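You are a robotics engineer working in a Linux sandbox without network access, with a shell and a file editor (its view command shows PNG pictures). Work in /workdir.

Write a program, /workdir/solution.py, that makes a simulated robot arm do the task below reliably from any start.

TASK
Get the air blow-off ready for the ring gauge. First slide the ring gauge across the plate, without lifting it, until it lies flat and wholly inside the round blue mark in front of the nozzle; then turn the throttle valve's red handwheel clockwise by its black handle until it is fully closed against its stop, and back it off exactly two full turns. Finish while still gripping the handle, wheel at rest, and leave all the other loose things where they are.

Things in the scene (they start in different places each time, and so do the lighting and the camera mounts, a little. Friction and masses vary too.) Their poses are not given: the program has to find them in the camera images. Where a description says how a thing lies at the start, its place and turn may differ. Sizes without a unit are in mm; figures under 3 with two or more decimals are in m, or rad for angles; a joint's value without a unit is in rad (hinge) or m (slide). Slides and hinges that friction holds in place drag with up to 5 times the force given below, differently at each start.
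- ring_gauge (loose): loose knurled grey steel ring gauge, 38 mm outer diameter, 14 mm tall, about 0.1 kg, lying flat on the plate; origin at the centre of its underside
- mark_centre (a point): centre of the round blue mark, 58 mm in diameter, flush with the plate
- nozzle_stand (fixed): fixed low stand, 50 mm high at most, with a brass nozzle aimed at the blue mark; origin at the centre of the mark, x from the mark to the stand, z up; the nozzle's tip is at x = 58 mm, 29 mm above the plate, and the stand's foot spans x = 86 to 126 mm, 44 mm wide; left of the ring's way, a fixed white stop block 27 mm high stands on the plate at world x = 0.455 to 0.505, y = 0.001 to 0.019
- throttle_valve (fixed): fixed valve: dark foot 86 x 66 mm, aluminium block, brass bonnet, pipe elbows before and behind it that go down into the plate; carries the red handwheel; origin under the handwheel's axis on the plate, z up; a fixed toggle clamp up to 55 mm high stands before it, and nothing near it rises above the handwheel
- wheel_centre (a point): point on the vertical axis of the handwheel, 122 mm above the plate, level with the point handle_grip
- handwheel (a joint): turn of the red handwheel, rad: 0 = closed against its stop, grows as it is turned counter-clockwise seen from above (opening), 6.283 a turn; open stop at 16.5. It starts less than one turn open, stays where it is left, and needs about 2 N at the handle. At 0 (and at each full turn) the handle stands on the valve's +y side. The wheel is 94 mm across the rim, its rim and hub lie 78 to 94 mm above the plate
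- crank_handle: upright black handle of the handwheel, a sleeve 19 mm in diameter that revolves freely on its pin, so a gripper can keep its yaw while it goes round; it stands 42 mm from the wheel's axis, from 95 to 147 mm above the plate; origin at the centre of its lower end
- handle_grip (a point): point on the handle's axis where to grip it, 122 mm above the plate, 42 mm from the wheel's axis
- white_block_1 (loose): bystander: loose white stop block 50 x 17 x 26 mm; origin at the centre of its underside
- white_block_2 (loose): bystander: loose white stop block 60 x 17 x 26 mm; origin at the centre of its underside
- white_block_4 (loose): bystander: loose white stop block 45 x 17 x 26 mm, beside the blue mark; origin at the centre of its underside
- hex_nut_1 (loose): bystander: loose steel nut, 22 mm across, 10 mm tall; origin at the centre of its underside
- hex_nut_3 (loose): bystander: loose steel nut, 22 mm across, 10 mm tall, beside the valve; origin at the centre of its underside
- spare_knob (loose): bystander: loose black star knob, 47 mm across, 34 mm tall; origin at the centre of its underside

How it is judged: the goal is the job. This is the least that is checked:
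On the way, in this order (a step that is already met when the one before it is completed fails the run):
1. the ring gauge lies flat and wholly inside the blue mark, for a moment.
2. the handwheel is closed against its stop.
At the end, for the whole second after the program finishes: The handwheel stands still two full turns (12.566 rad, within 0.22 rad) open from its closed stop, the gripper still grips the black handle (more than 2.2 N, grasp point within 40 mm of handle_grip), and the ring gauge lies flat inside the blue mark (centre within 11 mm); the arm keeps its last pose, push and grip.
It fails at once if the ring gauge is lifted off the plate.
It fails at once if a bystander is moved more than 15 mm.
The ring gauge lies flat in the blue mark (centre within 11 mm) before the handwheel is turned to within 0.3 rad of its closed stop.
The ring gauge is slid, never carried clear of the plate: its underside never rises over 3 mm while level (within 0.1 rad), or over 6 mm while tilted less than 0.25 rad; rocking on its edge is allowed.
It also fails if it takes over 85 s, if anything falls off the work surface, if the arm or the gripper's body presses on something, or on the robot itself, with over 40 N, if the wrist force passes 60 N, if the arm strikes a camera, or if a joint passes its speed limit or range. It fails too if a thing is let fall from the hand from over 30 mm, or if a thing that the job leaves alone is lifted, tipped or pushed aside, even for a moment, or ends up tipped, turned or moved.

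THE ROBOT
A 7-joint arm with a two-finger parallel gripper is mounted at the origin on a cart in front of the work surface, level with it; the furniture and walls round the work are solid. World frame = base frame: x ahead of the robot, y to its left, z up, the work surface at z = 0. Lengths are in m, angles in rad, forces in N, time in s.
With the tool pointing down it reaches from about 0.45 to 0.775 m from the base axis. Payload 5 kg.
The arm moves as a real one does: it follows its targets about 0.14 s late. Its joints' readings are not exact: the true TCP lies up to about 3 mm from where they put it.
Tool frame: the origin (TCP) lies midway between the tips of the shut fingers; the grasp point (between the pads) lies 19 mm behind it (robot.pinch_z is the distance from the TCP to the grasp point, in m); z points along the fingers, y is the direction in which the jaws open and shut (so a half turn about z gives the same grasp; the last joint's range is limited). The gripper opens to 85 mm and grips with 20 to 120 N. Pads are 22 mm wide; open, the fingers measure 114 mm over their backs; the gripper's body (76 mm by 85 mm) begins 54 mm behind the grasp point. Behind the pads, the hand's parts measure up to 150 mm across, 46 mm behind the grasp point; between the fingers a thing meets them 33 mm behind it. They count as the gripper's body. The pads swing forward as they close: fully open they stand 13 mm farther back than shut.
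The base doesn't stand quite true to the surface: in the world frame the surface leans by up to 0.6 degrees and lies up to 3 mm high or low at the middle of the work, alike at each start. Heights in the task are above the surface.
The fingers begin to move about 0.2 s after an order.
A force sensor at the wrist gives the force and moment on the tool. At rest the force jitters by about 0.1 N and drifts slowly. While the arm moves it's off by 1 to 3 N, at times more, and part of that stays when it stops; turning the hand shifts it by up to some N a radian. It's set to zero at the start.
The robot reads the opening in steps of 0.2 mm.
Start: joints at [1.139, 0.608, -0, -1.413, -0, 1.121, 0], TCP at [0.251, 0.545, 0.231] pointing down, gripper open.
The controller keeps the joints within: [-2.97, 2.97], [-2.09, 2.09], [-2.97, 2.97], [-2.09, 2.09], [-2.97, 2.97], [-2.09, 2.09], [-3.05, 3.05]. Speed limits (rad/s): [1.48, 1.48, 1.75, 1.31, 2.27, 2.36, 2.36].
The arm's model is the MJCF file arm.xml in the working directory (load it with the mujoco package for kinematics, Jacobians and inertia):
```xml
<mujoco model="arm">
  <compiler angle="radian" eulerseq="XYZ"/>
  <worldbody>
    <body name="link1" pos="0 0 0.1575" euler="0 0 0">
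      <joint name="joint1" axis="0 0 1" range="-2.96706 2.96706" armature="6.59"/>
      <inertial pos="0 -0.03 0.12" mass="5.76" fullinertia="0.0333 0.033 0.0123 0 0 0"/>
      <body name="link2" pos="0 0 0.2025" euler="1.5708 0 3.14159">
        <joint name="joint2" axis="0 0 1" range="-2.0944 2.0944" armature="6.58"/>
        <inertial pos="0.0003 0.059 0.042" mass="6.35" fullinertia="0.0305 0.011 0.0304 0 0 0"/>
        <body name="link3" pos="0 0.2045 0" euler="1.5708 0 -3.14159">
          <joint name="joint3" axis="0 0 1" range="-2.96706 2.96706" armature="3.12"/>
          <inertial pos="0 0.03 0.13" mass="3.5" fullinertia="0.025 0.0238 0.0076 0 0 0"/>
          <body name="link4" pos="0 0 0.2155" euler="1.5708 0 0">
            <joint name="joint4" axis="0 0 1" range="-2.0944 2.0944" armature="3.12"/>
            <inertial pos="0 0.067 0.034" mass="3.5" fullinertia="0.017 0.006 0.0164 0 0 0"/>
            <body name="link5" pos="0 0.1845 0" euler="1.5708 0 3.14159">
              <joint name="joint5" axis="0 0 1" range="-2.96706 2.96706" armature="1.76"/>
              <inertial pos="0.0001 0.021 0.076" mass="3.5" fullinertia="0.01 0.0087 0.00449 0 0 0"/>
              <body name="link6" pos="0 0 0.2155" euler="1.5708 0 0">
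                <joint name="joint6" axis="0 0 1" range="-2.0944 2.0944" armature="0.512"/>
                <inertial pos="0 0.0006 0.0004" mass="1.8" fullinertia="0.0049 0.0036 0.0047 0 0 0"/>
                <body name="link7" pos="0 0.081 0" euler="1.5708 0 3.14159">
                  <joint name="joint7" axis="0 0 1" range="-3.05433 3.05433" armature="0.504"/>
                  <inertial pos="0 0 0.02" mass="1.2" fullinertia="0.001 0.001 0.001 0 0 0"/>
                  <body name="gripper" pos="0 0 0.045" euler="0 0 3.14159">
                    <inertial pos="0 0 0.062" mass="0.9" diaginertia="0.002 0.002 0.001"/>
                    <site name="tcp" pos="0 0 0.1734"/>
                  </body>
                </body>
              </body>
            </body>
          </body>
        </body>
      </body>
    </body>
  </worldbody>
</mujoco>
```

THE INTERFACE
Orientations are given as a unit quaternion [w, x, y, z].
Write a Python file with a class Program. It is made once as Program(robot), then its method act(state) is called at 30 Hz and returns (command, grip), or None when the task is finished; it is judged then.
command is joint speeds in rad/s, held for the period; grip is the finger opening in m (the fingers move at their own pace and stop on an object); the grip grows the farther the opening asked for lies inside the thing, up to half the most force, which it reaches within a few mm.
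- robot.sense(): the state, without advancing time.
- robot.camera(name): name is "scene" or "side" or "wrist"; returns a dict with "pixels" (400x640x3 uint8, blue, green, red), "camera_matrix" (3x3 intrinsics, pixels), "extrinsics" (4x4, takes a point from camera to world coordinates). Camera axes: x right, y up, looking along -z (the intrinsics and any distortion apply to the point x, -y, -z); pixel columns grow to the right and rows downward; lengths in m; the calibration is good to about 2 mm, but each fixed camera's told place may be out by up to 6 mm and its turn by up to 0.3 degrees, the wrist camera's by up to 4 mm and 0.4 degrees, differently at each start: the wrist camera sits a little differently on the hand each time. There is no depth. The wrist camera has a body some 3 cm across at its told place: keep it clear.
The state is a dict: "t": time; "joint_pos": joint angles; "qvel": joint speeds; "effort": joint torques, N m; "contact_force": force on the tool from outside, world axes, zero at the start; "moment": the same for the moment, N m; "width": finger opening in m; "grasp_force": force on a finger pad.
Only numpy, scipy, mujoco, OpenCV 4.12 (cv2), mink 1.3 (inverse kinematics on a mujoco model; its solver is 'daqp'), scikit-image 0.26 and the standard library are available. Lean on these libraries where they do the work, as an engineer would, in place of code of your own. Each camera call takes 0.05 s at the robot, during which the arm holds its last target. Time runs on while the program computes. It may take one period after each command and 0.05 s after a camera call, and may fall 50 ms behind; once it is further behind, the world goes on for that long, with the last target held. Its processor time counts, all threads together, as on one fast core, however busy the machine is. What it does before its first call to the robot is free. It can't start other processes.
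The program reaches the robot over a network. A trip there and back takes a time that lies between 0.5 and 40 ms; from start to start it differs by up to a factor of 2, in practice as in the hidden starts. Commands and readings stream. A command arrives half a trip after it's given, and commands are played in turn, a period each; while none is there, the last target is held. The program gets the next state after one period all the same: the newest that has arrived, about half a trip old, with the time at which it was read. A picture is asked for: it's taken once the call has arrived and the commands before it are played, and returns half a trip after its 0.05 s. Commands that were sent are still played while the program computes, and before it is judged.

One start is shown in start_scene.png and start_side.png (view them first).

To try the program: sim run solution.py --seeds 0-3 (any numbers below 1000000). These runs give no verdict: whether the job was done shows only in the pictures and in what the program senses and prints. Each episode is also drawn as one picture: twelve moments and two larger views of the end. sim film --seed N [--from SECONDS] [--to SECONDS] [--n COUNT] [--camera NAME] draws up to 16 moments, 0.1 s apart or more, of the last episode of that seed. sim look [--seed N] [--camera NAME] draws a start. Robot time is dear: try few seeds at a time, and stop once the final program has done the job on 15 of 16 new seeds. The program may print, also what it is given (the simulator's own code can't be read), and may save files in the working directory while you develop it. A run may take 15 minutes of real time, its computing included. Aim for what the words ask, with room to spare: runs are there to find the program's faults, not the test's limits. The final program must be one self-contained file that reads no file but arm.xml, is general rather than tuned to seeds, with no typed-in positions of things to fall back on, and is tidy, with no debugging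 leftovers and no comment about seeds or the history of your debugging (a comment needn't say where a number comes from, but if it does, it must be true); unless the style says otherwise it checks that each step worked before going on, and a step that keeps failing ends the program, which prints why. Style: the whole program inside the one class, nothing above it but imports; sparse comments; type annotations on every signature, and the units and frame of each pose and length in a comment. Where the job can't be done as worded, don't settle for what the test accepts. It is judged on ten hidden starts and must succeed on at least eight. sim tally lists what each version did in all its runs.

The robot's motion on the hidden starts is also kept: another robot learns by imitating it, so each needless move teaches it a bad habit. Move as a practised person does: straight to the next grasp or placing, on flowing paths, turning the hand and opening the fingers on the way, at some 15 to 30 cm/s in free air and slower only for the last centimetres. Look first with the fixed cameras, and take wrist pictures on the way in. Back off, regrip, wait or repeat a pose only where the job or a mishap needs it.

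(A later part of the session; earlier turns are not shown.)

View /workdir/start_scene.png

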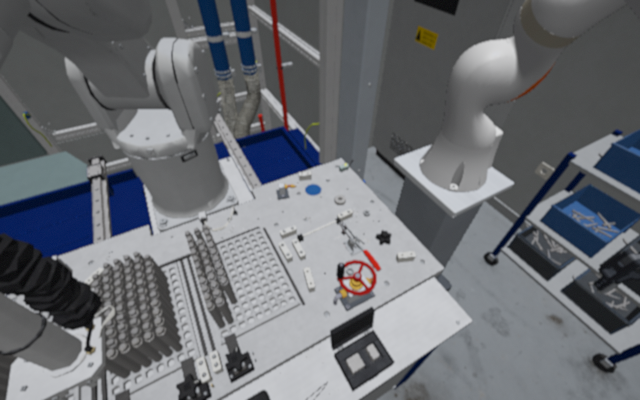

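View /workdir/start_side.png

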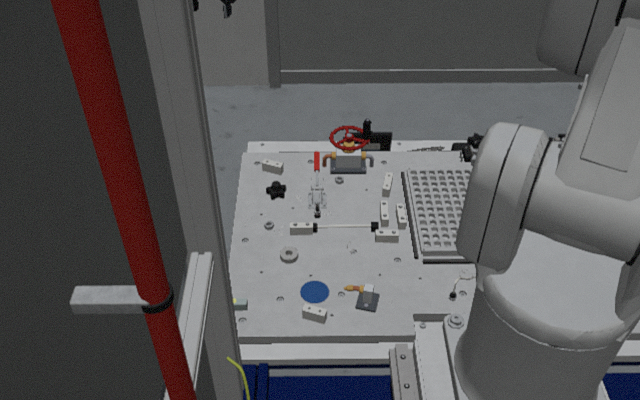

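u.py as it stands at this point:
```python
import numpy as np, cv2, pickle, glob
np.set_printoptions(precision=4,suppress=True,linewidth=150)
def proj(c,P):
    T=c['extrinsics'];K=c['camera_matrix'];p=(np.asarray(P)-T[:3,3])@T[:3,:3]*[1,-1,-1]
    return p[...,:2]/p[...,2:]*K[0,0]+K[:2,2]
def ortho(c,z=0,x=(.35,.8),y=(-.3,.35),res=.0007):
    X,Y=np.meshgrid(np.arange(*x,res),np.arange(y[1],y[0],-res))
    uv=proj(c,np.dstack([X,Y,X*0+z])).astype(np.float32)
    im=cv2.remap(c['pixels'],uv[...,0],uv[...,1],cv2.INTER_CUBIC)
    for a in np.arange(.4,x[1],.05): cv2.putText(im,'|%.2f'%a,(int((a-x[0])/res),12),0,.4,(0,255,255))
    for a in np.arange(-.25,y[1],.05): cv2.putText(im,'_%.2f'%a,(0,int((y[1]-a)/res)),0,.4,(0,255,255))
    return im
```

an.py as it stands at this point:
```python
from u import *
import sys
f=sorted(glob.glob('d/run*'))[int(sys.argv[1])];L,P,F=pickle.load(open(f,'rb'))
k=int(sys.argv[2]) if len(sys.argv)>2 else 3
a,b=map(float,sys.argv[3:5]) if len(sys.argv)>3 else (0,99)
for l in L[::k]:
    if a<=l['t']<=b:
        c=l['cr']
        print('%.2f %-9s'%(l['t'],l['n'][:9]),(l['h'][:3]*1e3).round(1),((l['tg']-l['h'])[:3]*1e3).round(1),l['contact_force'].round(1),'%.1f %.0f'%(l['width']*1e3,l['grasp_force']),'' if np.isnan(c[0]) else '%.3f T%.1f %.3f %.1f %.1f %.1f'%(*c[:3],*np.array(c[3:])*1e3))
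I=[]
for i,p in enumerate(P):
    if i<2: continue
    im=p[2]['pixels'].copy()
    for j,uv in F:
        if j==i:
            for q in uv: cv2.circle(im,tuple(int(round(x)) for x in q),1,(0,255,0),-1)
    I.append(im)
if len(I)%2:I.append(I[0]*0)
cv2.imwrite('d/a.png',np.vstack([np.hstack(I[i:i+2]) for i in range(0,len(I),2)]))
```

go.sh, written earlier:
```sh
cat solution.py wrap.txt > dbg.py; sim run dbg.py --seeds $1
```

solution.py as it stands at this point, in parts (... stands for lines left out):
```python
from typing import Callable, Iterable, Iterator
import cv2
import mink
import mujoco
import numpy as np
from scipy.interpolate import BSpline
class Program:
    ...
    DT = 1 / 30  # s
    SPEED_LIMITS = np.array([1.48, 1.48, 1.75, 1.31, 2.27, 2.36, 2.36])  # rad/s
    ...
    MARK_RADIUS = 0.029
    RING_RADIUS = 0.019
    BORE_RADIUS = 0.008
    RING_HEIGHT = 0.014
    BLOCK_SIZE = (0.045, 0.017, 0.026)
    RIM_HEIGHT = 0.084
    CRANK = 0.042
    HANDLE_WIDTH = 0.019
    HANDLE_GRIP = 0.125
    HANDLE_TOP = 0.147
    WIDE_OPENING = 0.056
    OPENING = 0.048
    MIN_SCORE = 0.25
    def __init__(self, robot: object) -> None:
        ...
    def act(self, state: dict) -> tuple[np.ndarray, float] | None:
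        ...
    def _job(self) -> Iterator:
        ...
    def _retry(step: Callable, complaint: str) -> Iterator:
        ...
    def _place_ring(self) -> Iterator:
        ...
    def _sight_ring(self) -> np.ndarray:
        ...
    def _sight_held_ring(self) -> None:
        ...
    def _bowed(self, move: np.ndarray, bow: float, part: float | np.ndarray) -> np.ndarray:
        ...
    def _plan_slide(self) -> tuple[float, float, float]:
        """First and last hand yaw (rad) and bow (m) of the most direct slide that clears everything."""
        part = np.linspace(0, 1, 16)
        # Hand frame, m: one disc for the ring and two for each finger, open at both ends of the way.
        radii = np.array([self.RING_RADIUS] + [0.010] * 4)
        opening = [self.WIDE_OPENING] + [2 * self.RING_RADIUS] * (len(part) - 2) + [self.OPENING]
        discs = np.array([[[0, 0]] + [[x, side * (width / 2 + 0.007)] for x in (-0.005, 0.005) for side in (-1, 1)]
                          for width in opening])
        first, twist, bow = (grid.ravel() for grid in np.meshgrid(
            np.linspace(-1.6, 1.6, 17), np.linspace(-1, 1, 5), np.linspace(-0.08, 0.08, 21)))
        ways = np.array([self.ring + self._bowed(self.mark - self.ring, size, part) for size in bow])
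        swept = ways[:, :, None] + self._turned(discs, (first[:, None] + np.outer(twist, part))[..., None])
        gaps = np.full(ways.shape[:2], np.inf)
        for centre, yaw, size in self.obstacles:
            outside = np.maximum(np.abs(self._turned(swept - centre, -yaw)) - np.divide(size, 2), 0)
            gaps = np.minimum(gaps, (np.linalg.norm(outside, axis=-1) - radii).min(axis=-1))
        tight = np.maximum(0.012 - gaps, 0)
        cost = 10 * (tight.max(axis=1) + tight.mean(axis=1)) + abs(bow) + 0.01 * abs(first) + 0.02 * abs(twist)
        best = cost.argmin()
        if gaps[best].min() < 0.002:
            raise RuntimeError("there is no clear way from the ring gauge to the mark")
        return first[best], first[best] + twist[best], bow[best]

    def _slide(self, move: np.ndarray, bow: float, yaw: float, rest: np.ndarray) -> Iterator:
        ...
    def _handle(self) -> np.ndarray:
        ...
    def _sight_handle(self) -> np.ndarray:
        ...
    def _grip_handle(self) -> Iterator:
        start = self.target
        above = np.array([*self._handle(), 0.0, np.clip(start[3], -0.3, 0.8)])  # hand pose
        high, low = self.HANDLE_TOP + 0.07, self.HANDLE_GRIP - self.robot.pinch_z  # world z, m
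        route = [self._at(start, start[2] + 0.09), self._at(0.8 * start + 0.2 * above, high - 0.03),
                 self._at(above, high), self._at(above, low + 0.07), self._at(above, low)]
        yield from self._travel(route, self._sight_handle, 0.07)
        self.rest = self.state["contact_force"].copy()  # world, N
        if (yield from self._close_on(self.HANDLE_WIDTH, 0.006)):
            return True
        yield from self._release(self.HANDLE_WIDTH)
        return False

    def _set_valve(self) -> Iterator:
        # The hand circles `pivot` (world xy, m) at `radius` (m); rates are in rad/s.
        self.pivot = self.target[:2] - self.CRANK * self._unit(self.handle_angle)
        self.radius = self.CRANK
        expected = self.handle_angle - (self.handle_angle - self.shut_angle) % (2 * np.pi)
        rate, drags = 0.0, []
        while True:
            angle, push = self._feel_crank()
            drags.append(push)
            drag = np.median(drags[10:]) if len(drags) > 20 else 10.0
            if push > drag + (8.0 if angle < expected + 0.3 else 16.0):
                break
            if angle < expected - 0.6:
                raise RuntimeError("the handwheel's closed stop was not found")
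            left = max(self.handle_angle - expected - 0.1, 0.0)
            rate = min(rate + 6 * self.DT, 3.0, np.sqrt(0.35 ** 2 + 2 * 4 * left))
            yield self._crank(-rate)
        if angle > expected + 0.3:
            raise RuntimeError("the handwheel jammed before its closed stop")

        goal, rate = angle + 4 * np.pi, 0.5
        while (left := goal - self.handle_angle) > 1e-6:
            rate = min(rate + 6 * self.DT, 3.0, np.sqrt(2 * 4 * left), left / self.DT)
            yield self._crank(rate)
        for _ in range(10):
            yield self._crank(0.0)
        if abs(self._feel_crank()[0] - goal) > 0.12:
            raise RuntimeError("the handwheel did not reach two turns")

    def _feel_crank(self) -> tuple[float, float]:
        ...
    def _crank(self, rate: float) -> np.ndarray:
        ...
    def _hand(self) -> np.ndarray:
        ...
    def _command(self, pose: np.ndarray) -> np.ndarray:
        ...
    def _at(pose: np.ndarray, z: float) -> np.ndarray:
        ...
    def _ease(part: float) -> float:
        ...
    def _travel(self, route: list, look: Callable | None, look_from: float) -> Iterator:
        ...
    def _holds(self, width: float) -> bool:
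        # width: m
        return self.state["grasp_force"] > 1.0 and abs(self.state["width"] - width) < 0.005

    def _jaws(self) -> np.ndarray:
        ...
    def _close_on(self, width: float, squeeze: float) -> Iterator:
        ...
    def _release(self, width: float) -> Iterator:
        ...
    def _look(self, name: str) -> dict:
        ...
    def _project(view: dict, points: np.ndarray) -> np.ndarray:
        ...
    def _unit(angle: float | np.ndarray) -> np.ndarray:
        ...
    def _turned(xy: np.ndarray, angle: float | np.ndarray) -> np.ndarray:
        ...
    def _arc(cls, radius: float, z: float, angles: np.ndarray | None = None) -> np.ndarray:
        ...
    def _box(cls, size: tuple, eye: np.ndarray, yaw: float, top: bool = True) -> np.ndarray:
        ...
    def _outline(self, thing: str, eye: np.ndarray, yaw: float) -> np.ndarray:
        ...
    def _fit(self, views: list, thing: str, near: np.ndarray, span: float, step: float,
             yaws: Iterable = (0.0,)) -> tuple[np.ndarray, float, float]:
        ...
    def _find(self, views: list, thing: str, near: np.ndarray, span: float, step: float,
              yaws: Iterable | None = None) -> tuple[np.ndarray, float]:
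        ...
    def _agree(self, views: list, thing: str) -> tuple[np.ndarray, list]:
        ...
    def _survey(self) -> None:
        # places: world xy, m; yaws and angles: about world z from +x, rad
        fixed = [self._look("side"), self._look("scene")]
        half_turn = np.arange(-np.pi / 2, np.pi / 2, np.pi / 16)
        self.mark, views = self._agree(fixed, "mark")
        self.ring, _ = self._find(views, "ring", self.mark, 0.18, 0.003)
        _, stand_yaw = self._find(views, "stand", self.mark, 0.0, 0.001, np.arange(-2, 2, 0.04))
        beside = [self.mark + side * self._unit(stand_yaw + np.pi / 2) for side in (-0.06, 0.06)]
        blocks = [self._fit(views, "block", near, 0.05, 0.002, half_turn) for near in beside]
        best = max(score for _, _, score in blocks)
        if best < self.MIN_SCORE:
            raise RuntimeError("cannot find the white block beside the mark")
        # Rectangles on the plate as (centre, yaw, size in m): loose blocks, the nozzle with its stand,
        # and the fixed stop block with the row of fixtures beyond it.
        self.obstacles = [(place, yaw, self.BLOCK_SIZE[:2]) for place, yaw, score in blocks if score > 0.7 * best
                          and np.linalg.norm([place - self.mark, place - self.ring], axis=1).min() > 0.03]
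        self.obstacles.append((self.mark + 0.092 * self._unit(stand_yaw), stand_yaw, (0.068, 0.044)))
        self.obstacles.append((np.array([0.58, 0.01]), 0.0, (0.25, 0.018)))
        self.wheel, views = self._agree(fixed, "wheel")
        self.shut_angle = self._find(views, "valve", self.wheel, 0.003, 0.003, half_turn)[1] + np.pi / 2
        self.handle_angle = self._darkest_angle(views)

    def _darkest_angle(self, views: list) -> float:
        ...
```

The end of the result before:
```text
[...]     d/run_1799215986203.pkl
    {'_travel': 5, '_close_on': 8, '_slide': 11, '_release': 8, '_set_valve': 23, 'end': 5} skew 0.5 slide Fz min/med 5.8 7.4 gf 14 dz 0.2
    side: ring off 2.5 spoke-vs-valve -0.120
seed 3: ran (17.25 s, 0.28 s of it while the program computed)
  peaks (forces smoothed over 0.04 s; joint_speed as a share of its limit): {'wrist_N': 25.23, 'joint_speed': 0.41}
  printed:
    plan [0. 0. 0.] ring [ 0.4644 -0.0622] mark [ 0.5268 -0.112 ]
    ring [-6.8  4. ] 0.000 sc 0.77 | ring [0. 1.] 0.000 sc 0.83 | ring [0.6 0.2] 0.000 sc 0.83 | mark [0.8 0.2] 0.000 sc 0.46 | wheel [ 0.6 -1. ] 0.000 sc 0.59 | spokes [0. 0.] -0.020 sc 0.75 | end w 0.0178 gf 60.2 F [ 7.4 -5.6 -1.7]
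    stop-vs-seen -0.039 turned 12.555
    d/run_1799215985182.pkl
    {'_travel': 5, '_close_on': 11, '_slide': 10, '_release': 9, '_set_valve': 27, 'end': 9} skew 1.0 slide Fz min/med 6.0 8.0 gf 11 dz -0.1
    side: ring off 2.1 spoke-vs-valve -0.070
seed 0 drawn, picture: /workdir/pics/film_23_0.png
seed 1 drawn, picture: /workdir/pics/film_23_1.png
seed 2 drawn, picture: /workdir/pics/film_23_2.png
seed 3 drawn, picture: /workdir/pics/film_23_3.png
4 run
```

```bash
cd /workdir; python - <<'E'
from u import *
import subprocess
I=[]
for f in sorted(glob.glob('d/run*'))[-4:]:
    L,P,F=pickle.load(open(f,'rb'))
    m=[l for l in L if l['n']=='_slide'][-1]['h'][:3]
    u,v=proj(P[-2][2],m).astype(int)
    I.append(np.vstack([cv2.resize(P[-2][2]['pixels'][v-35:v+35,u-35:u+35],(400,400),interpolation=cv2.INTER_CUBIC),P[4][2]['pixels'][:,120:520],P[5][2]['pixels'][:,120:520]]))
    A=np.array([l['cr'][0] for l in L]);t=L[np.nanargmin(A)]['t']
    T=np.array([l['h'] for l in L if l['n']=='_travel']);g=[l for l in L if l['n']=='_set_valve'][0]['h']
    d=np.linalg.norm(T[:,:2]-g[:2],axis=1);print(t,'lowest z while 8..70mm from handle',T[(d>.008)&(d<.07),2].min())
cv2.imwrite('d/a.png',np.hstack(I))
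subprocess.run(f'sim film --seed 2 --from {t:.2f} --to {L[-1]["t"]+.5:.2f} --n 2 --camera wrist',shell=True)
E
```

View /workdir/d/a.png

View /workdir/pics/film_23_1.png

```text
picture: /workdir/pics/part_0_2.png
11.575 lowest z while 8..70mm from handle 0.18231665477506379
11.175 lowest z while 8..70mm from handle 0.16800489262146862
10.8833 lowest z while 8..70mm from handle 0.1733417027089525
11.55 lowest z while 8..70mm from handle 0.16359094647825456
```

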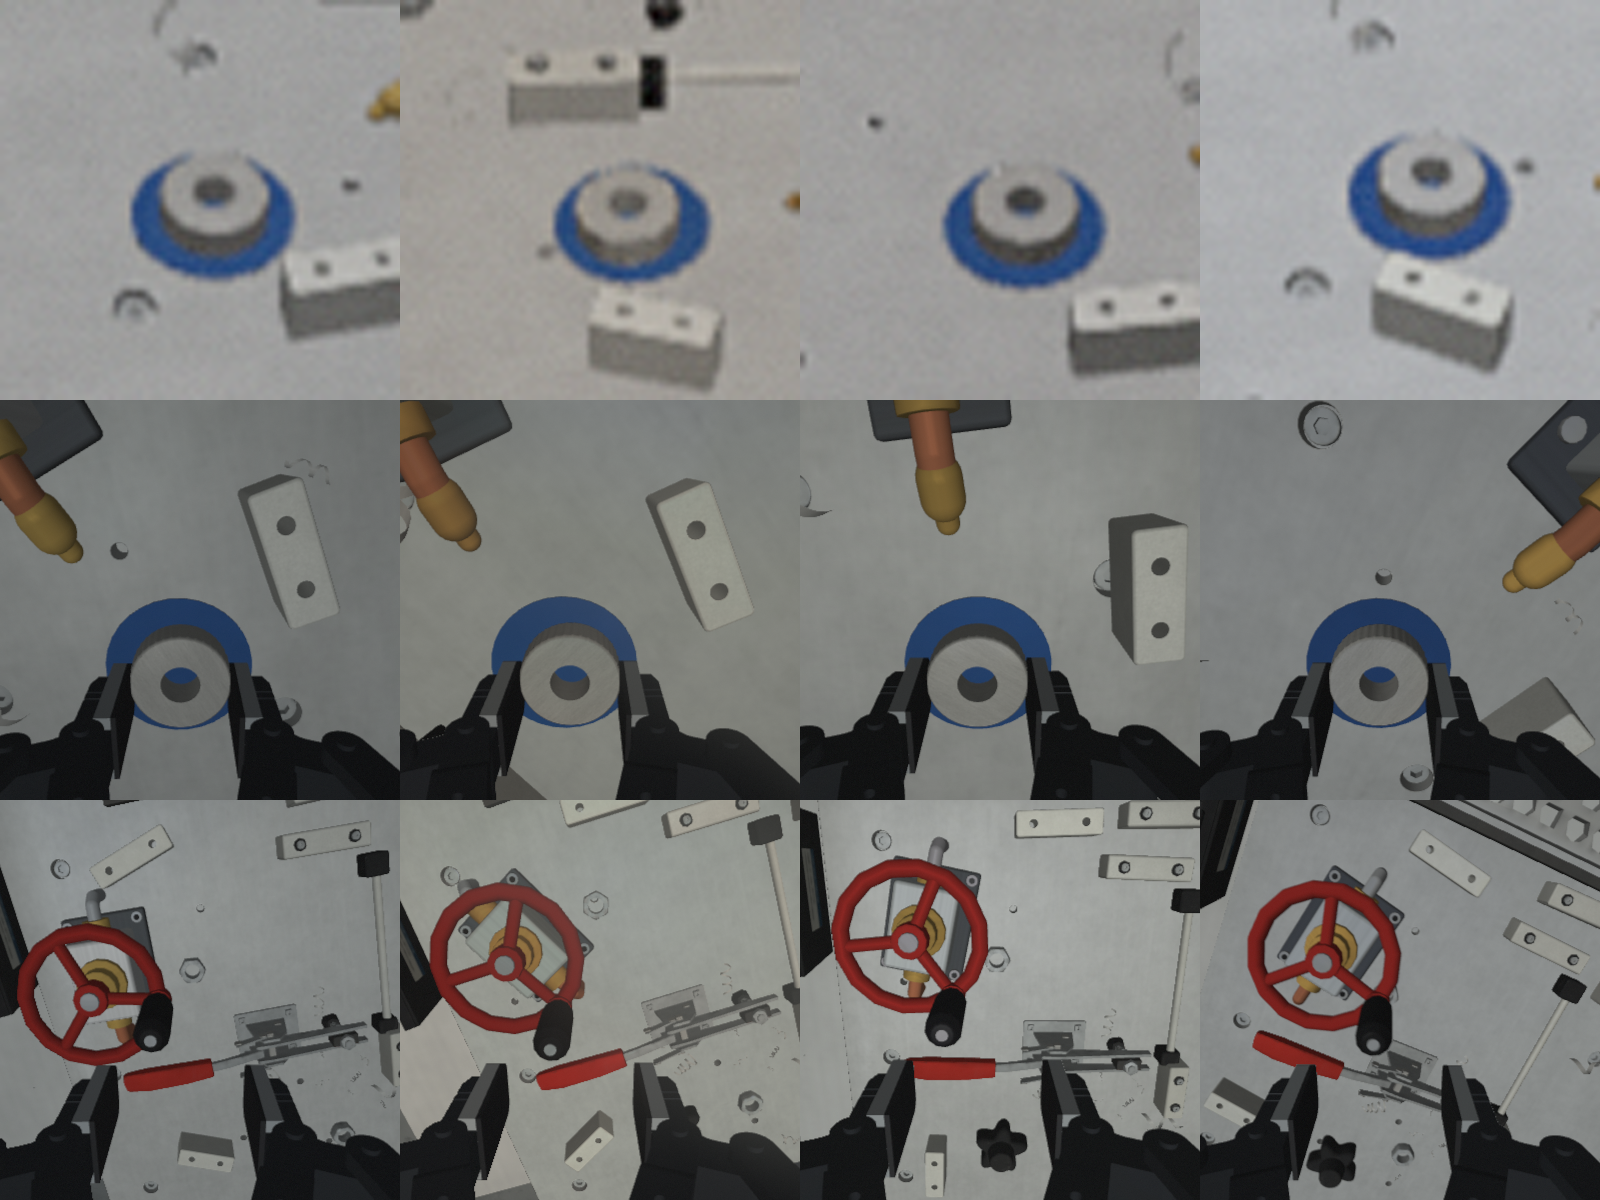

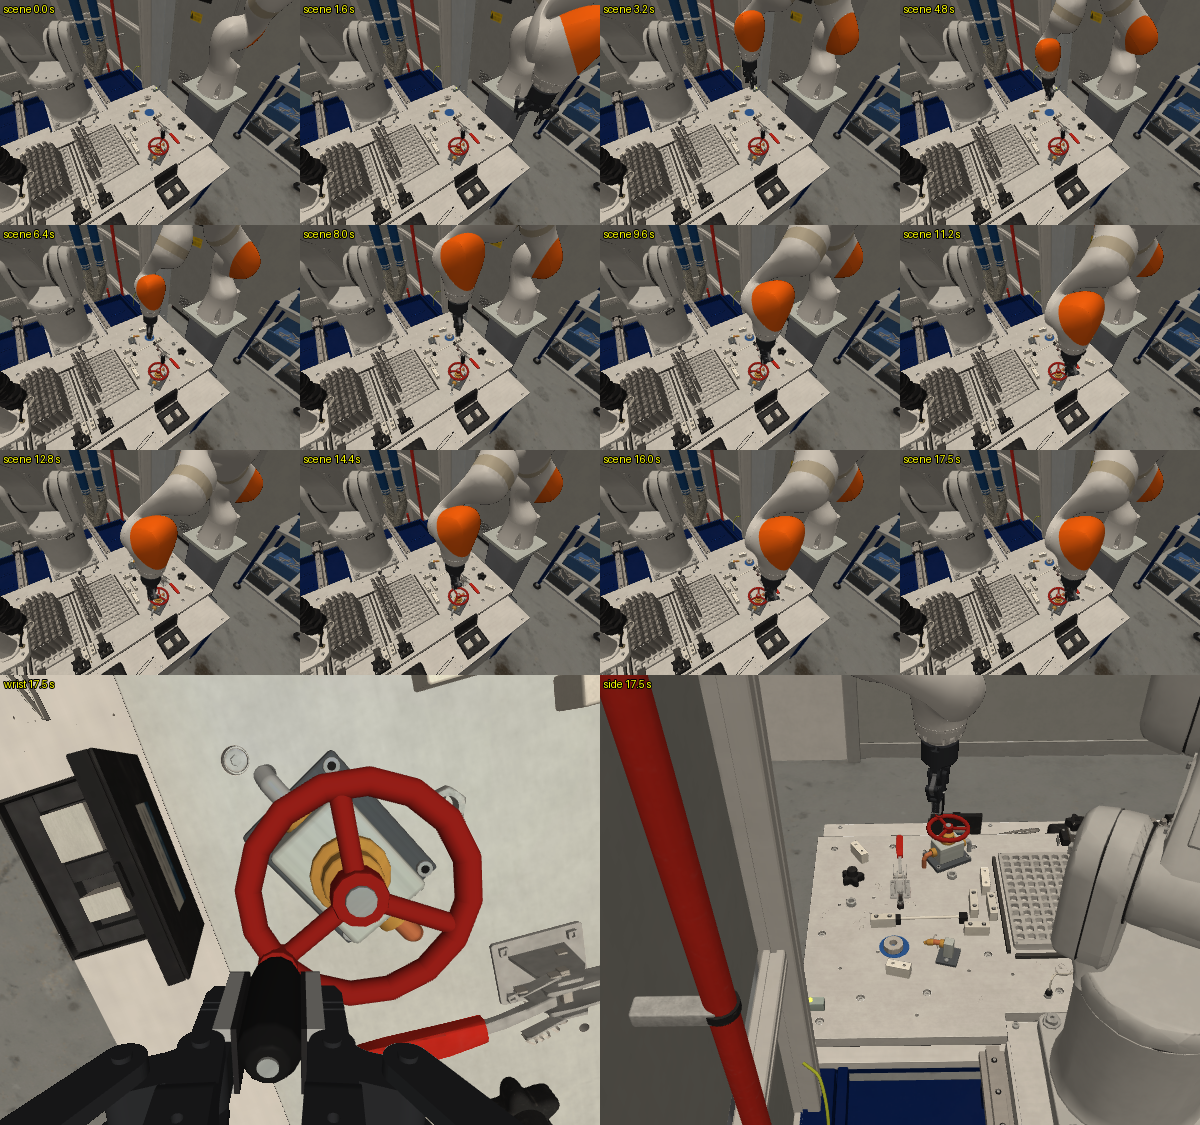

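View /workdir/pics/part_0_2.png

```bash
cd /workdir; python an.py -3 2 8.2 11.6; python an.py -3 4 0 5.2
```

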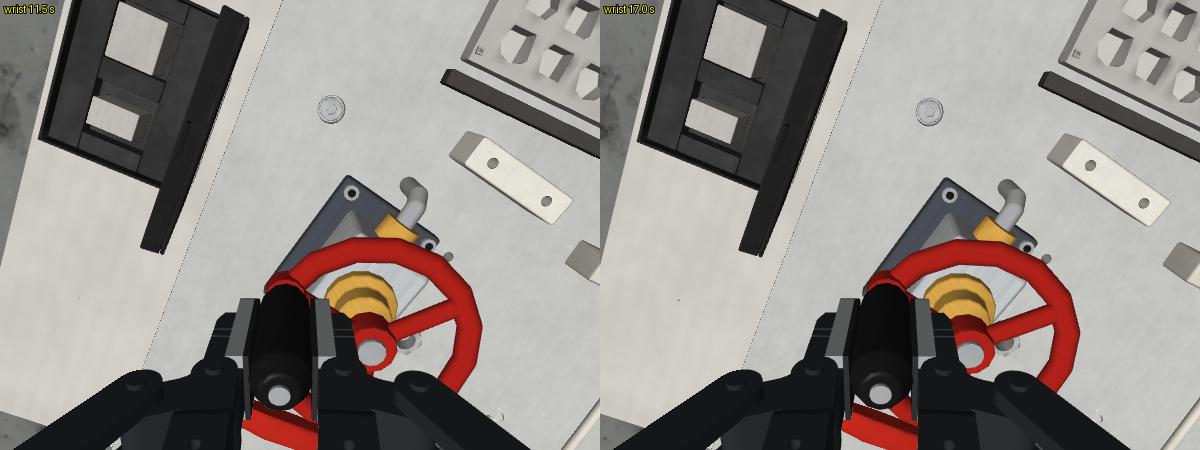

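```text
8.26 _travel   [575.6 159.9 198.7] [  8.2  22.5 -18.1] [-2.5  1.9  1.5] 47.9 0 
8.32 _travel   [579.8 171.2 192.5] [  4.7  12.9 -19.3] [-3.2  3.2  0.6] 47.9 0 
8.44 _travel   [583.2 181.1 179.5] [  0.9   4.5 -13.7] [-2.5  1.4 -2.2] 47.9 0 
8.51 _travel   [584.  183.2 174.5] [ -2.6   4.6 -19.8] [-1.9  0.3  0.6] 47.9 0 
8.57 _travel   [583.8 184.9 168. ] [ -5.6   4.8 -24.3] [-1.   0.6  0.9] 47.9 0 
8.64 _travel   [582.2 186.9 158.9] [ -5.3   3.6 -24.9] [-2.8  0.6  0.7] 47.9 0 
8.71 _travel   [579.8 188.7 148.8] [ -2.9   1.9 -23. ] [-2.8  0.2 -0.9] 47.9 0 
8.78 _travel   [578.1 189.8 139.1] [ -1.2   0.8 -20.1] [-2.4  0.3 -0.5] 47.9 0 
8.84 _travel   [577.4 190.3 130.4] [ -0.4   0.3 -16.9] [-2.3 -0.9 -0.2] 47.9 0 
8.91 _travel   [577.1 190.5 123. ] [ -0.2   0.1 -13.5] [-3.9 -0.1 -1.8] 47.9 0 
8.97 _travel   [576.9 190.5 116.8] [-0.   0.1 -9.9] [-3.2 -0.5 -1. ] 47.9 0 
9.04 _close_on [576.9 190.6 112.1] [ 0.   0.  -5.8] [-2.2 -0.2 -1.1] 47.9 0 
9.11 _close_on [576.8 190.6 108.9] [ 0.1  0.  -2.6] [-2.5 -0.2 -0.7] 47.9 0 
9.18 _close_on [576.8 190.6 107.3] [ 0.1  0.  -1. ] [-2.3  0.3 -0.3] 47.9 0 
9.24 _close_on [576.9 190.6 106.7] [ 0.1  0.  -0.4] [-2.4  0.3  0.1] 47.9 0 
9.31 _close_on [576.9 190.6 106.4] [ 0.   0.  -0.1] [-2.4  0.4 -0.1] 39.6 0 
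9.38 _close_on [576.9 190.6 106.4] [ 0.   0.  -0.1] [-2.6  0.   0.1] 29.7 0 
9.44 _close_on [576.9 190.6 106.3] [ 0.  0. -0.] [-2.6  0.3  0.2] 22.3 0 
9.51 _close_on [576.9 190.4 106.3] [ 0.   0.1 -0. ] [-4.4 -6.5  3.8] 19.9 3 
9.57 _close_on [576.8 190.1 106.4] [ 0.   0.3 -0.1] [-6.2 -5.7  8.2] 18.2 39 
9.64 _set_valv [576.8 190.1 106.4] [-0.5  1.  -0.1] [-5.9 -5.4  8. ] 17.8 59 3.666 T2.6 3.640 613.3 211.2 42.0
9.71 _set_valv [576.8 190.2 106.5] [-1.4  2.6 -0.1] [-4.4 -6.1  7.3] 17.8 59 3.664 T4.0 3.593 613.2 211.1 42.0
9.78 _set_valv [576.6 190.5 106.5] [-2.5  5.1 -0.1] [-2.4 -7.9  6. ] 17.8 59 3.655 T6.6 3.520 613.2 211.1 42.1
9.84 _set_valv [575.9 191.8 106.5] [-3.2  7.8 -0.1] [-1.8 -8.   5.5] 17.8 59 3.620 T7.0 3.420 613.1 211.1 42.1
9.91 _set_valv [574.8 194.1 106.5] [-3.3 10.6 -0.1] [-2.4 -7.7  4.5] 17.8 59 3.559 T6.7 3.293 613.1 211.1 42.1
9.97 _set_valv [573.4 197.5 106.5] [-2.5 13.6 -0.1] [-3.6 -7.9  4.6] 17.8 59 3.472 T6.8 3.140 613.0 211.1 42.1
10.04 _set_valv [572.2 202.1 106.5] [-0.7 16.4 -0. ] [-4.3 -8.4  6.7] 17.8 59 3.358 T7.6 2.963 613.0 211.0 42.1
10.11 _set_valv [571.4 207.9 106.5] [ 1.9 17.4 -0. ] [-7.1 -7.8  8.1] 17.8 59 3.217 T7.2 2.795 612.9 211.0 42.1
10.18 _set_valv [571.5 214.6 106.5] [ 4.2 16.5 -0. ] [-8.7 -5.8  8.9] 17.8 59 3.054 T6.1 2.646 612.8 211.0 42.2
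10.24 _set_valv [572.7 221.4 106.6] [ 5.9 14.4 -0. ] [-7.9 -5.7  8.8] 17.8 59 2.889 T6.8 2.515 612.8 211.0 42.2
10.31 _set_valv [574.8 227.5 106.6] [ 6.8 12.  -0. ] [-5.1 -6.4  6.8] 17.8 59 2.733 T6.9 2.402 612.8 211.1 42.2
10.38 _set_valv [577.4 232.6 106.6] [ 7.   9.7 -0. ] [-4.8 -6.   6.2] 17.8 59 2.595 T6.4 2.308 612.8 211.0 42.2
10.44 _set_valv [580.2 236.7 106.7] [ 6.7  7.6 -0. ] [-5.  -6.5  6.9] 17.8 59 2.474 T6.7 2.233 612.8 211.0 42.2
10.51 _set_valv [583.  239.9 106.7] [ 5.8  5.7 -0. ] [-3.7 -7.7  5.5] 17.8 59 2.372 T6.4 2.177 612.8 211.0 42.2
10.57 _set_valv [585.5 242.3 106.7] [ 4.6  4.1 -0. ] [-4.7 -6.9  5.2] 17.8 59 2.288 T6.3 2.140 612.9 211.0 42.1
10.64 _set_valv [587.6 244.1 106.7] [ 3.4  2.9 -0. ] [-4.7 -7.6  5.4] 17.8 59 2.223 T6.5 2.117 612.9 210.9 42.1
10.71 _set_valv [589.2 245.2 106.7] [2.8 2.2 0. ] [-5.3 -7.3  6.3] 17.8 59 2.177 T6.6 2.093 612.9 210.9 42.1
10.78 _set_valv [590.3 245.9 106.7] [2.5 1.9 0. ] [-6.1 -6.3  5.5] 17.8 59 2.144 T6.6 2.070 613.0 210.8 42.1
10.84 _set_valv [591.3 246.5 106.8] [2.4 1.7 0. ] [-6.6 -5.9  5.7] 17.8 59 2.117 T6.8 2.047 613.0 210.8 42.1
10.91 _set_valv [592.2 247.  106.8] [2.4 1.6 0. ] [-6.2 -5.6  5.4] 17.8 59 2.092 T6.2 2.023 613.0 210.8 42.1
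10.97 _set_valv [593.  247.5 106.8] [2.5 1.5 0. ] [-6.6 -5.6  5.3] 17.8 59 2.069 T6.5 2.000 613.0 210.8 42.1
11.04 _set_valv [593.9 248.  106.8] [2.5 1.4 0.1] [-7.5 -5.4  5.1] 17.8 59 2.045 T7.2 1.977 613.0 210.7 42.1
11.11 _set_valv [594.5 248.2 106.7] [1.5 0.9 0.1] [-15.4  -8.4   9.6] 17.8 59 2.030 T15.5 1.988 613.0 210.7 42.1
11.18 _set_valv [594.7 248.3 106.7] [-1.3 -0.4  0.2] [-22.1 -11.2  14.4] 17.8 60 2.024 T22.8 2.055 613.0 210.7 42.0
11.24 _set_valv [594.5 248.2 106.7] [-4.4 -2.3  0.2] [-14.5  -7.3  10.4] 17.8 59 2.029 T14.2 2.148 613.0 210.7 42.0
11.31 _set_valv [593.8 247.8 106.8] [-7.8 -4.9  0.1] [ 4.9  2.4 -4. ] 17.8 59 2.049 T-7.5 2.268 613.1 210.7 42.0
11.38 _set_valv [591.6 246.5 106.9] [-10.   -7.9   0.1] [ 5.1  3.2 -6.2] 17.8 59 2.110 T-8.0 2.415 613.1 210.7 42.0
11.44 _set_valv [588.  244.1 106.9] [-10.7 -11.3   0.1] [ 3.5  3.6 -7.6] 17.8 59 2.214 T-6.8 2.588 613.1 210.7 42.0
11.51 _set_valv [583.9 240.4 106.9] [-10.2 -15.1   0. ] [ 2.5  5.6 -8. ] 17.8 59 2.346 T-7.4 2.785 613.1 210.7 42.0
11.57 _set_valv [579.6 235.4 106.8] [ -8.1 -18.2   0.1] [-1.   8.3 -6.4] 17.8 59 2.505 T-7.5 2.985 613.0 210.7 42.1
0.00 _travel   [251.1 544.9 231.3] [ 0.6 -0.7  0. ] [0. 0. 0.] 85.4 0 
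0.57 _travel   [251.8 544.1 231.3] [ 8.  -9.2  0.3] [-0.3  1.5  0.8] 85.4 0 
0.71 _travel   [258.2 536.6 231.5] [ 18.6 -22.1   0.6] [-0.9  1.4 -1.7] 77.7 0 
0.84 _travel   [273.2 518.9 232. ] [ 27.4 -34.6   0.7] [-1.9  1.7  0.2] 59.1 0 
0.97 _travel   [295.4 491.5 232.6] [ 28.8 -39.3   0.4] [ 1.3 -0.2 -0.7] 56.1 0 
1.11 _travel   [318.9 460.1 233. ] [ 27.6 -40.9   0. ] [-1.8  0.5 -0.9] 56.1 0 
1.24 _travel   [341.5 427.4 233. ] [ 25.9 -42.1  -0.4] [-1.2 -0.2 -0.2] 56.1 0 
1.38 _travel   [362.7 393.7 232.7] [ 24.  -43.2  -1. ] [1.  1.5 1.2] 56.1 0 
1.51 _travel   [382.4 359.1 231.9] [ 21.9 -44.3  -1.5] [-0.8  0.4  0.4] 56.1 0 
1.64 _travel   [400.4 323.6 230.7] [ 19.5 -45.4  -2.2] [-2.6  2.9 -1.3] 56.1 0 
1.77 _travel   [416.5 287.2 229. ] [ 17.  -46.4  -3. ] [-2.4  0.6 -0.1] 56.1 0 
1.91 _travel   [430.6 250.1 226.6] [ 14.3 -47.2  -3.8] [0.1 1.2 1.6] 56.1 0 
2.04 _travel   [442.5 212.2 223.5] [ 11.3 -47.9  -4.8] [-1.9  0.4  0.8] 56.1 0 
2.17 _travel   [452.1 173.7 219.6] [  8.3 -48.5  -6. ] [ 1.7  2.5 -0.4] 56.1 0 
2.31 _travel   [459.2 134.8 214.8] [  5.1 -48.7  -7.4] [0.7 0.  1.7] 56.1 0 
2.44 _travel   [463.8  95.7 208.9] [  2.1 -48.7  -9. ] [-2.6 -1.6  0.4] 56.1 0 
2.58 _travel   [465.9  56.5 201.7] [ -0.8 -48.3 -11. ] [-1.1  1.9 -0.6] 56.1 0 
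2.71 _travel   [465.8  17.7 192.8] [ -3.1 -47.6 -13.7] [-1.2 -2.8  1. ] 56.1 0 
2.84 _travel   [463.8 -20.5 181.7] [ -4.4 -46.2 -17.5] [-0.9 -0.8  0.2] 56.1 0 
2.98 _travel   [460.8 -57.7 167.7] [ -4.5 -43.4 -23.5] [-4.3 -0.2  0. ] 56.1 0 
3.11 _travel   [457.8 -92.4 148.7] [ -3.8 -35.7 -30.3] [-1.4 -2.1  0.3] 56.1 0 
3.24 _travel   [ 455.1 -121.   124.6] [ -2.4 -21.1 -29.5] [-2.4 -0.2 -2.1] 56.1 0 
3.38 _travel   [ 453.3 -138.   101.1] [ -1.2  -9.5 -21.3] [-2.9 -1.6 -1.6] 56.1 0 
3.56 _travel   [ 452.  -146.6   81.7] [ -6.3  -1.9 -23. ] [-2.4 -0.3  0.3] 56.1 0 
3.69 _travel   [ 447.5 -148.3   63.6] [ -4.8  -0.5 -26.4] [-3.7 -0.5 -0.9] 56.1 0 
3.83 _travel   [ 443.6 -148.6   42.5] [ -1.   -0.5 -21.5] [-2.4 -0.1 -0.9] 56.1 0 
3.96 _travel   [ 442.8 -149.    25.3] [ -0.2  -0.2 -14.8] [-3.3  0.3 -2.6] 56.1 0 
4.09 _travel   [ 442.6 -149.2   13.4] [ 0.  -0.  -7.4] [-2.2  0.2 -1.1] 56.1 0 
4.22 _close_on [ 442.5 -149.2    7.5] [ 0.1 -0.  -1.5] [-2.2 -0.2 -1. ] 56.1 0 
4.36 _close_on [ 442.6 -149.2    6.2] [ 0.  -0.  -0.2] [-2.2  0.2 -0. ] 52.4 0 
4.49 _close_on [ 442.6 -149.2    6. ] [ 0.  0. -0.] [-2.5  0.4 -0.1] 42.4 0 
4.62 _close_on [ 442.6 -149.2    6. ] [ 0.  0. -0.] [-2.2  0.5  0.1] 37.7 0 
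4.76 _slide    [ 442.6 -149.2    6.1] [-0.1  0.3 -0.1] [-4.   0.2  7.4] 36.6 15 
4.94 _slide    [ 442.6 -148.9    6.1] [-1.1  5.  -0.2] [-2.4 -1.7  6. ] 36.6 15 
5.08 _slide    [ 441.9 -145.1    6.1] [-1.9 11.3 -0.3] [-2.7 -1.6  6.3] 36.6 15
```

```bash
cd /workdir; python - <<'E'
s=open('solution.py').read()
def rep(a,b):
    global s
    assert s.count(a)==1,a
    s=s.replace(a,b)
a=s.index("        gaps = np.full(");b=s.index("        return first[best]")
s=s[:a]+'''        # Rectangles as (world xy, yaw, size, wanted gap), m and rad. The last is the fixed stop block with
        # the row of fixtures beyond it; its gap also allows for the fixed cameras' error.
        obstacles = [(self.mark + offset, yaw, size, 0.012) for offset, yaw, size in self.near_mark]
        obstacles.append((np.array([0.58, 0.01]), 0.0, (0.25, 0.018), 0.022))
        cost, least = abs(bow) + 0.01 * abs(first) + 0.02 * abs(twist), np.inf
        for centre, yaw, size, wanted in obstacles:
            outside = np.maximum(np.abs(self._turned(swept - centre, -yaw)) - np.divide(size, 2), 0)
            gaps = (np.linalg.norm(outside, axis=-1) - radii).min(axis=1)
            cost += 10 * np.maximum(wanted - gaps, 0).sum(axis=1)
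            least = np.minimum(least, gaps.min(axis=1))
        best = (cost + 10 * (least < 0.005)).argmin()
        if least[best] < 0.002:
            raise RuntimeError("there is no clear way from the ring gauge to the mark")
'''+s[b:]
a=s.index("        # Rectangles on the plate as");b=s.index('        self.wheel, views = self._agree')
s=s[:a]+'''        # Footprints of the blocks and the nozzle stand: (offset from the mark in world axes, yaw, size), m and rad.
        self.near_mark = [(place - self.mark, yaw, self.BLOCK_SIZE[:2]) for place, yaw, score in blocks
                          if score > 0.7 * best
                          and np.linalg.norm([place - self.mark, place - self.ring], axis=1).min() > 0.025]
        self.near_mark.append((0.092 * self._unit(stand_yaw), stand_yaw, (0.068, 0.044)))
'''+s[b:]
rep('"grasp_force"] > 1.0','"grasp_force"] > 2.5')
rep("np.clip(start[3], -0.3, 0.8)","np.clip(start[3], -0.3, 1.0)")
rep("self._sight_handle, 0.07)","self._sight_handle, 0.075)")
rep('''        if abs(self._feel_crank()[0] - goal) > 0.12:
            raise RuntimeError("the handwheel did not reach two turns")
''','''        opened = self._feel_crank()[0] - angle
        if abs(opened - 4 * np.pi) > 0.12:
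            raise RuntimeError("the handwheel did not reach two turns")
        print(f"Done: ring {1000 * np.linalg.norm(self.ring - self.mark):.1f} mm from the mark's centre, "
              f"valve {opened:.3f} rad open, handle held with {self.state['grasp_force']:.0f} N")
''')
open('solution.py','w').write(s)
E
python - <<'E'
import solution,numpy as np
p=solution.Program.__new__(solution.Program);r=np.random.default_rng(0);O=[]
for i in range(500):
    p.mark=r.uniform([.49,-.16],[.61,-.045]);p.ring=r.uniform([.43,-.2],[.55,-.035]);y=r.uniform(-.45,.45)
    b=p._turned(r.uniform([.015,-.064],[.035,-.056]),y)
    if np.linalg.norm(p.ring-p.mark)<.035 or np.linalg.norm(np.maximum(abs(p._turned(p.ring-p.mark-b,-y))-[.0225,.0085],0))<.027 or np.linalg.norm(p.ring-p.mark-.08*p._unit(y))<.05:continue
    p.near_mark=[(b,y,(.045,.017)),(.092*p._unit(y),y,(.068,.044))]
    try:O.append(p._plan_slide())
    except RuntimeError:print('no way',p._turned(p.ring-p.mark-b,-y).round(3))
O=np.array(O);print(len(O),np.percentile(abs(O),[50,90,100],axis=0).round(3))
E
sh go.sh 7; sh go.sh 9-11
```

```text
no way [0.019 0.093]
no way [-0.002  0.037]
393 [[0.4   0.4   0.   ]
 [1.2   1.2   0.008]
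 [1.6   2.2   0.08 ]]
seed 7: ran (17.2 s, 0.39 s of it while the program computed)
  peaks (forces smoothed over 0.04 s; joint_speed as a share of its limit): {'wrist_N': 20.7, 'joint_speed': 0.41}
  printed:
    plan [1.4 1.4 0. ] ring [ 0.4636 -0.0598] mark [ 0.5296 -0.0412]
    ring [-0.8 -4.4] 0.000 sc 0.75 | ring [-2.4  0.6] 0.000 sc 0.77 | ring [ 0.  -0.6] 0.000 sc 0.77 | mark [0.8 0.2] 0.000 sc 0.44 | wheel [0.  0.6] 0.000 sc 0.65 | spokes [0.2 0. ] 0.000 sc 0.74 | Done: ring 1.4 mm from the mark's centre, valve 12.560 rad open, handle held with 60 N
    end w 0.0178 gf 59.7 F [ 2.  -2.7  0.5]
    stop-vs-seen -0.044 turned 12.565
    d/run_1799216554413.pkl
    {'_travel': 5, '_close_on': 8, '_slide': 11, '_release': 10, '_set_valve': 23, 'end': 3} skew 2.5 slide Fz min/med 6.5 8.6 gf 15 dz 0.1
    side: ring off 2.5 spoke-vs-valve -0.070
seed 7 drawn, picture: /workdir/pics/film_24_7.png
1 run
seed 9: ran (17.33 s, 0.43 s of it while the program computed)
  peaks (forces smoothed over 0.04 s; joint_speed as a share of its limit): {'wrist_N': 24.04, 'joint_speed': 0.4}
  printed:
    plan [0.6 0.6 0. ] ring [ 0.5076 -0.1324] mark [ 0.54   -0.1516]
    ring [ 1.4 -3.6] 0.000 sc 0.71 | ring [-0.4 -0.6] 0.000 sc 0.67 | ring [0.6 0.2] 0.000 sc 0.70 | mark [-0.2  0. ] 0.000 sc 0.42 | wheel [0.6 0.2] 0.000 sc 0.55 | spokes [ 0.  -0.1] 0.000 sc 0.67 | Done: ring 0.7 mm from the mark's centre, valve 12.555 rad open, handle held with 60 N
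    end w 0.0178 gf 59.9 F [ 5.3 -3.4 -1.3]
    stop-vs-seen -0.019 turned 12.561
    d/run_1799216581283.pkl
    {'_travel': 4, '_close_on': 6, '_slide': 9, '_release': 9, '_set_valve': 26, 'end': 6} skew -0.3 slide Fz min/med 4.9 8.3 gf 12 dz -0.1
    side: ring off 1.4 spoke-vs-valve -0.050
seed 10: ran (17.75 s, 0.45 s of it while the program computed)
  peaks (forces smoothed over 0.04 s; joint_speed as a share of its limit): {'wrist_N': 25.45, 'joint_speed': 0.42}
  printed:
    plan [-0.4 -0.4  0. ] ring [ 0.4556 -0.1558] mark [ 0.5432 -0.1516]
    ring [-1.6 -1.4] 0.000 sc 0.70 | ring [2.4 2.8] 0.000 sc 0.69 | ring [0.  0.2] 0.000 sc 0.68 | mark [-0.2  0. ] 0.000 sc 0.54 | wheel [ 0.4 -0.4] 0.000 sc 0.60 | spokes [ 0.2 -0.1] 0.040 sc 0.76 | Done: ring 0.1 mm from the mark's centre, valve 12.556 rad open, handle held with 60 N
    end w 0.0178 gf 59.7 F [ 6.  -2.1 -1. ]
    stop-vs-seen -0.015 turned 12.561
    d/run_1799216582057.pkl
    {'_travel': 5, '_close_on': 7, '_slide': 12, '_release': 9, '_set_valve': 27, 'end': 6} skew 3.5 slide Fz min/med 5.8 9.1 gf 14 dz 0.1
    side: ring off 1.1 spoke-vs-valve -0.020
seed 11: ran (18.52 s, 0.38 s of it while the program computed)
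  peaks (forces smoothed over 0.04 s; joint_speed as a share of its limit): {'wrist_N': 24.73, 'joint_speed': 0.38}
  printed:
    plan [-1.6 -1.6  0. ] ring [ 0.5394 -0.0412] mark [ 0.5712 -0.148 ]
    ring [-1.2  3.4] 0.000 sc 0.69 | ring [0.  1.2] 0.000 sc 0.78 | ring [ 0.  -0.2] 0.000 sc 0.80 | mark [0.8 1.8] 0.000 sc 0.54 | wheel [-0.2  0.8] 0.000 sc 0.48 | spokes [-0.1  0.2] -0.020 sc 0.67 | Done: ring 1.8 mm from the mark's centre, valve 12.550 rad open, handle held with 60 N
    end w 0.0178 gf 60.0 F [ 4.7 -4.7 -0.1]
    stop-vs-seen -0.049 turned 12.555
    d/run_1799216584051.pkl
    {'_travel': 5, '_close_on': 24, '_slide': 11, '_release': 9, '_set_valve': 26, 'end': 7} skew -0.0 slide Fz min/med 4.9 7.5 gf 14 dz -0.3
    side: ring off 3.6 spoke-vs-valve -0.060
seed 9 drawn, picture: /workdir/pics/film_27_9.png
seed 10 drawn, picture: /workdir/pics/film_27_10.png
seed 11 drawn, picture: /workdir/pics/film_27_11.png
3 run
```

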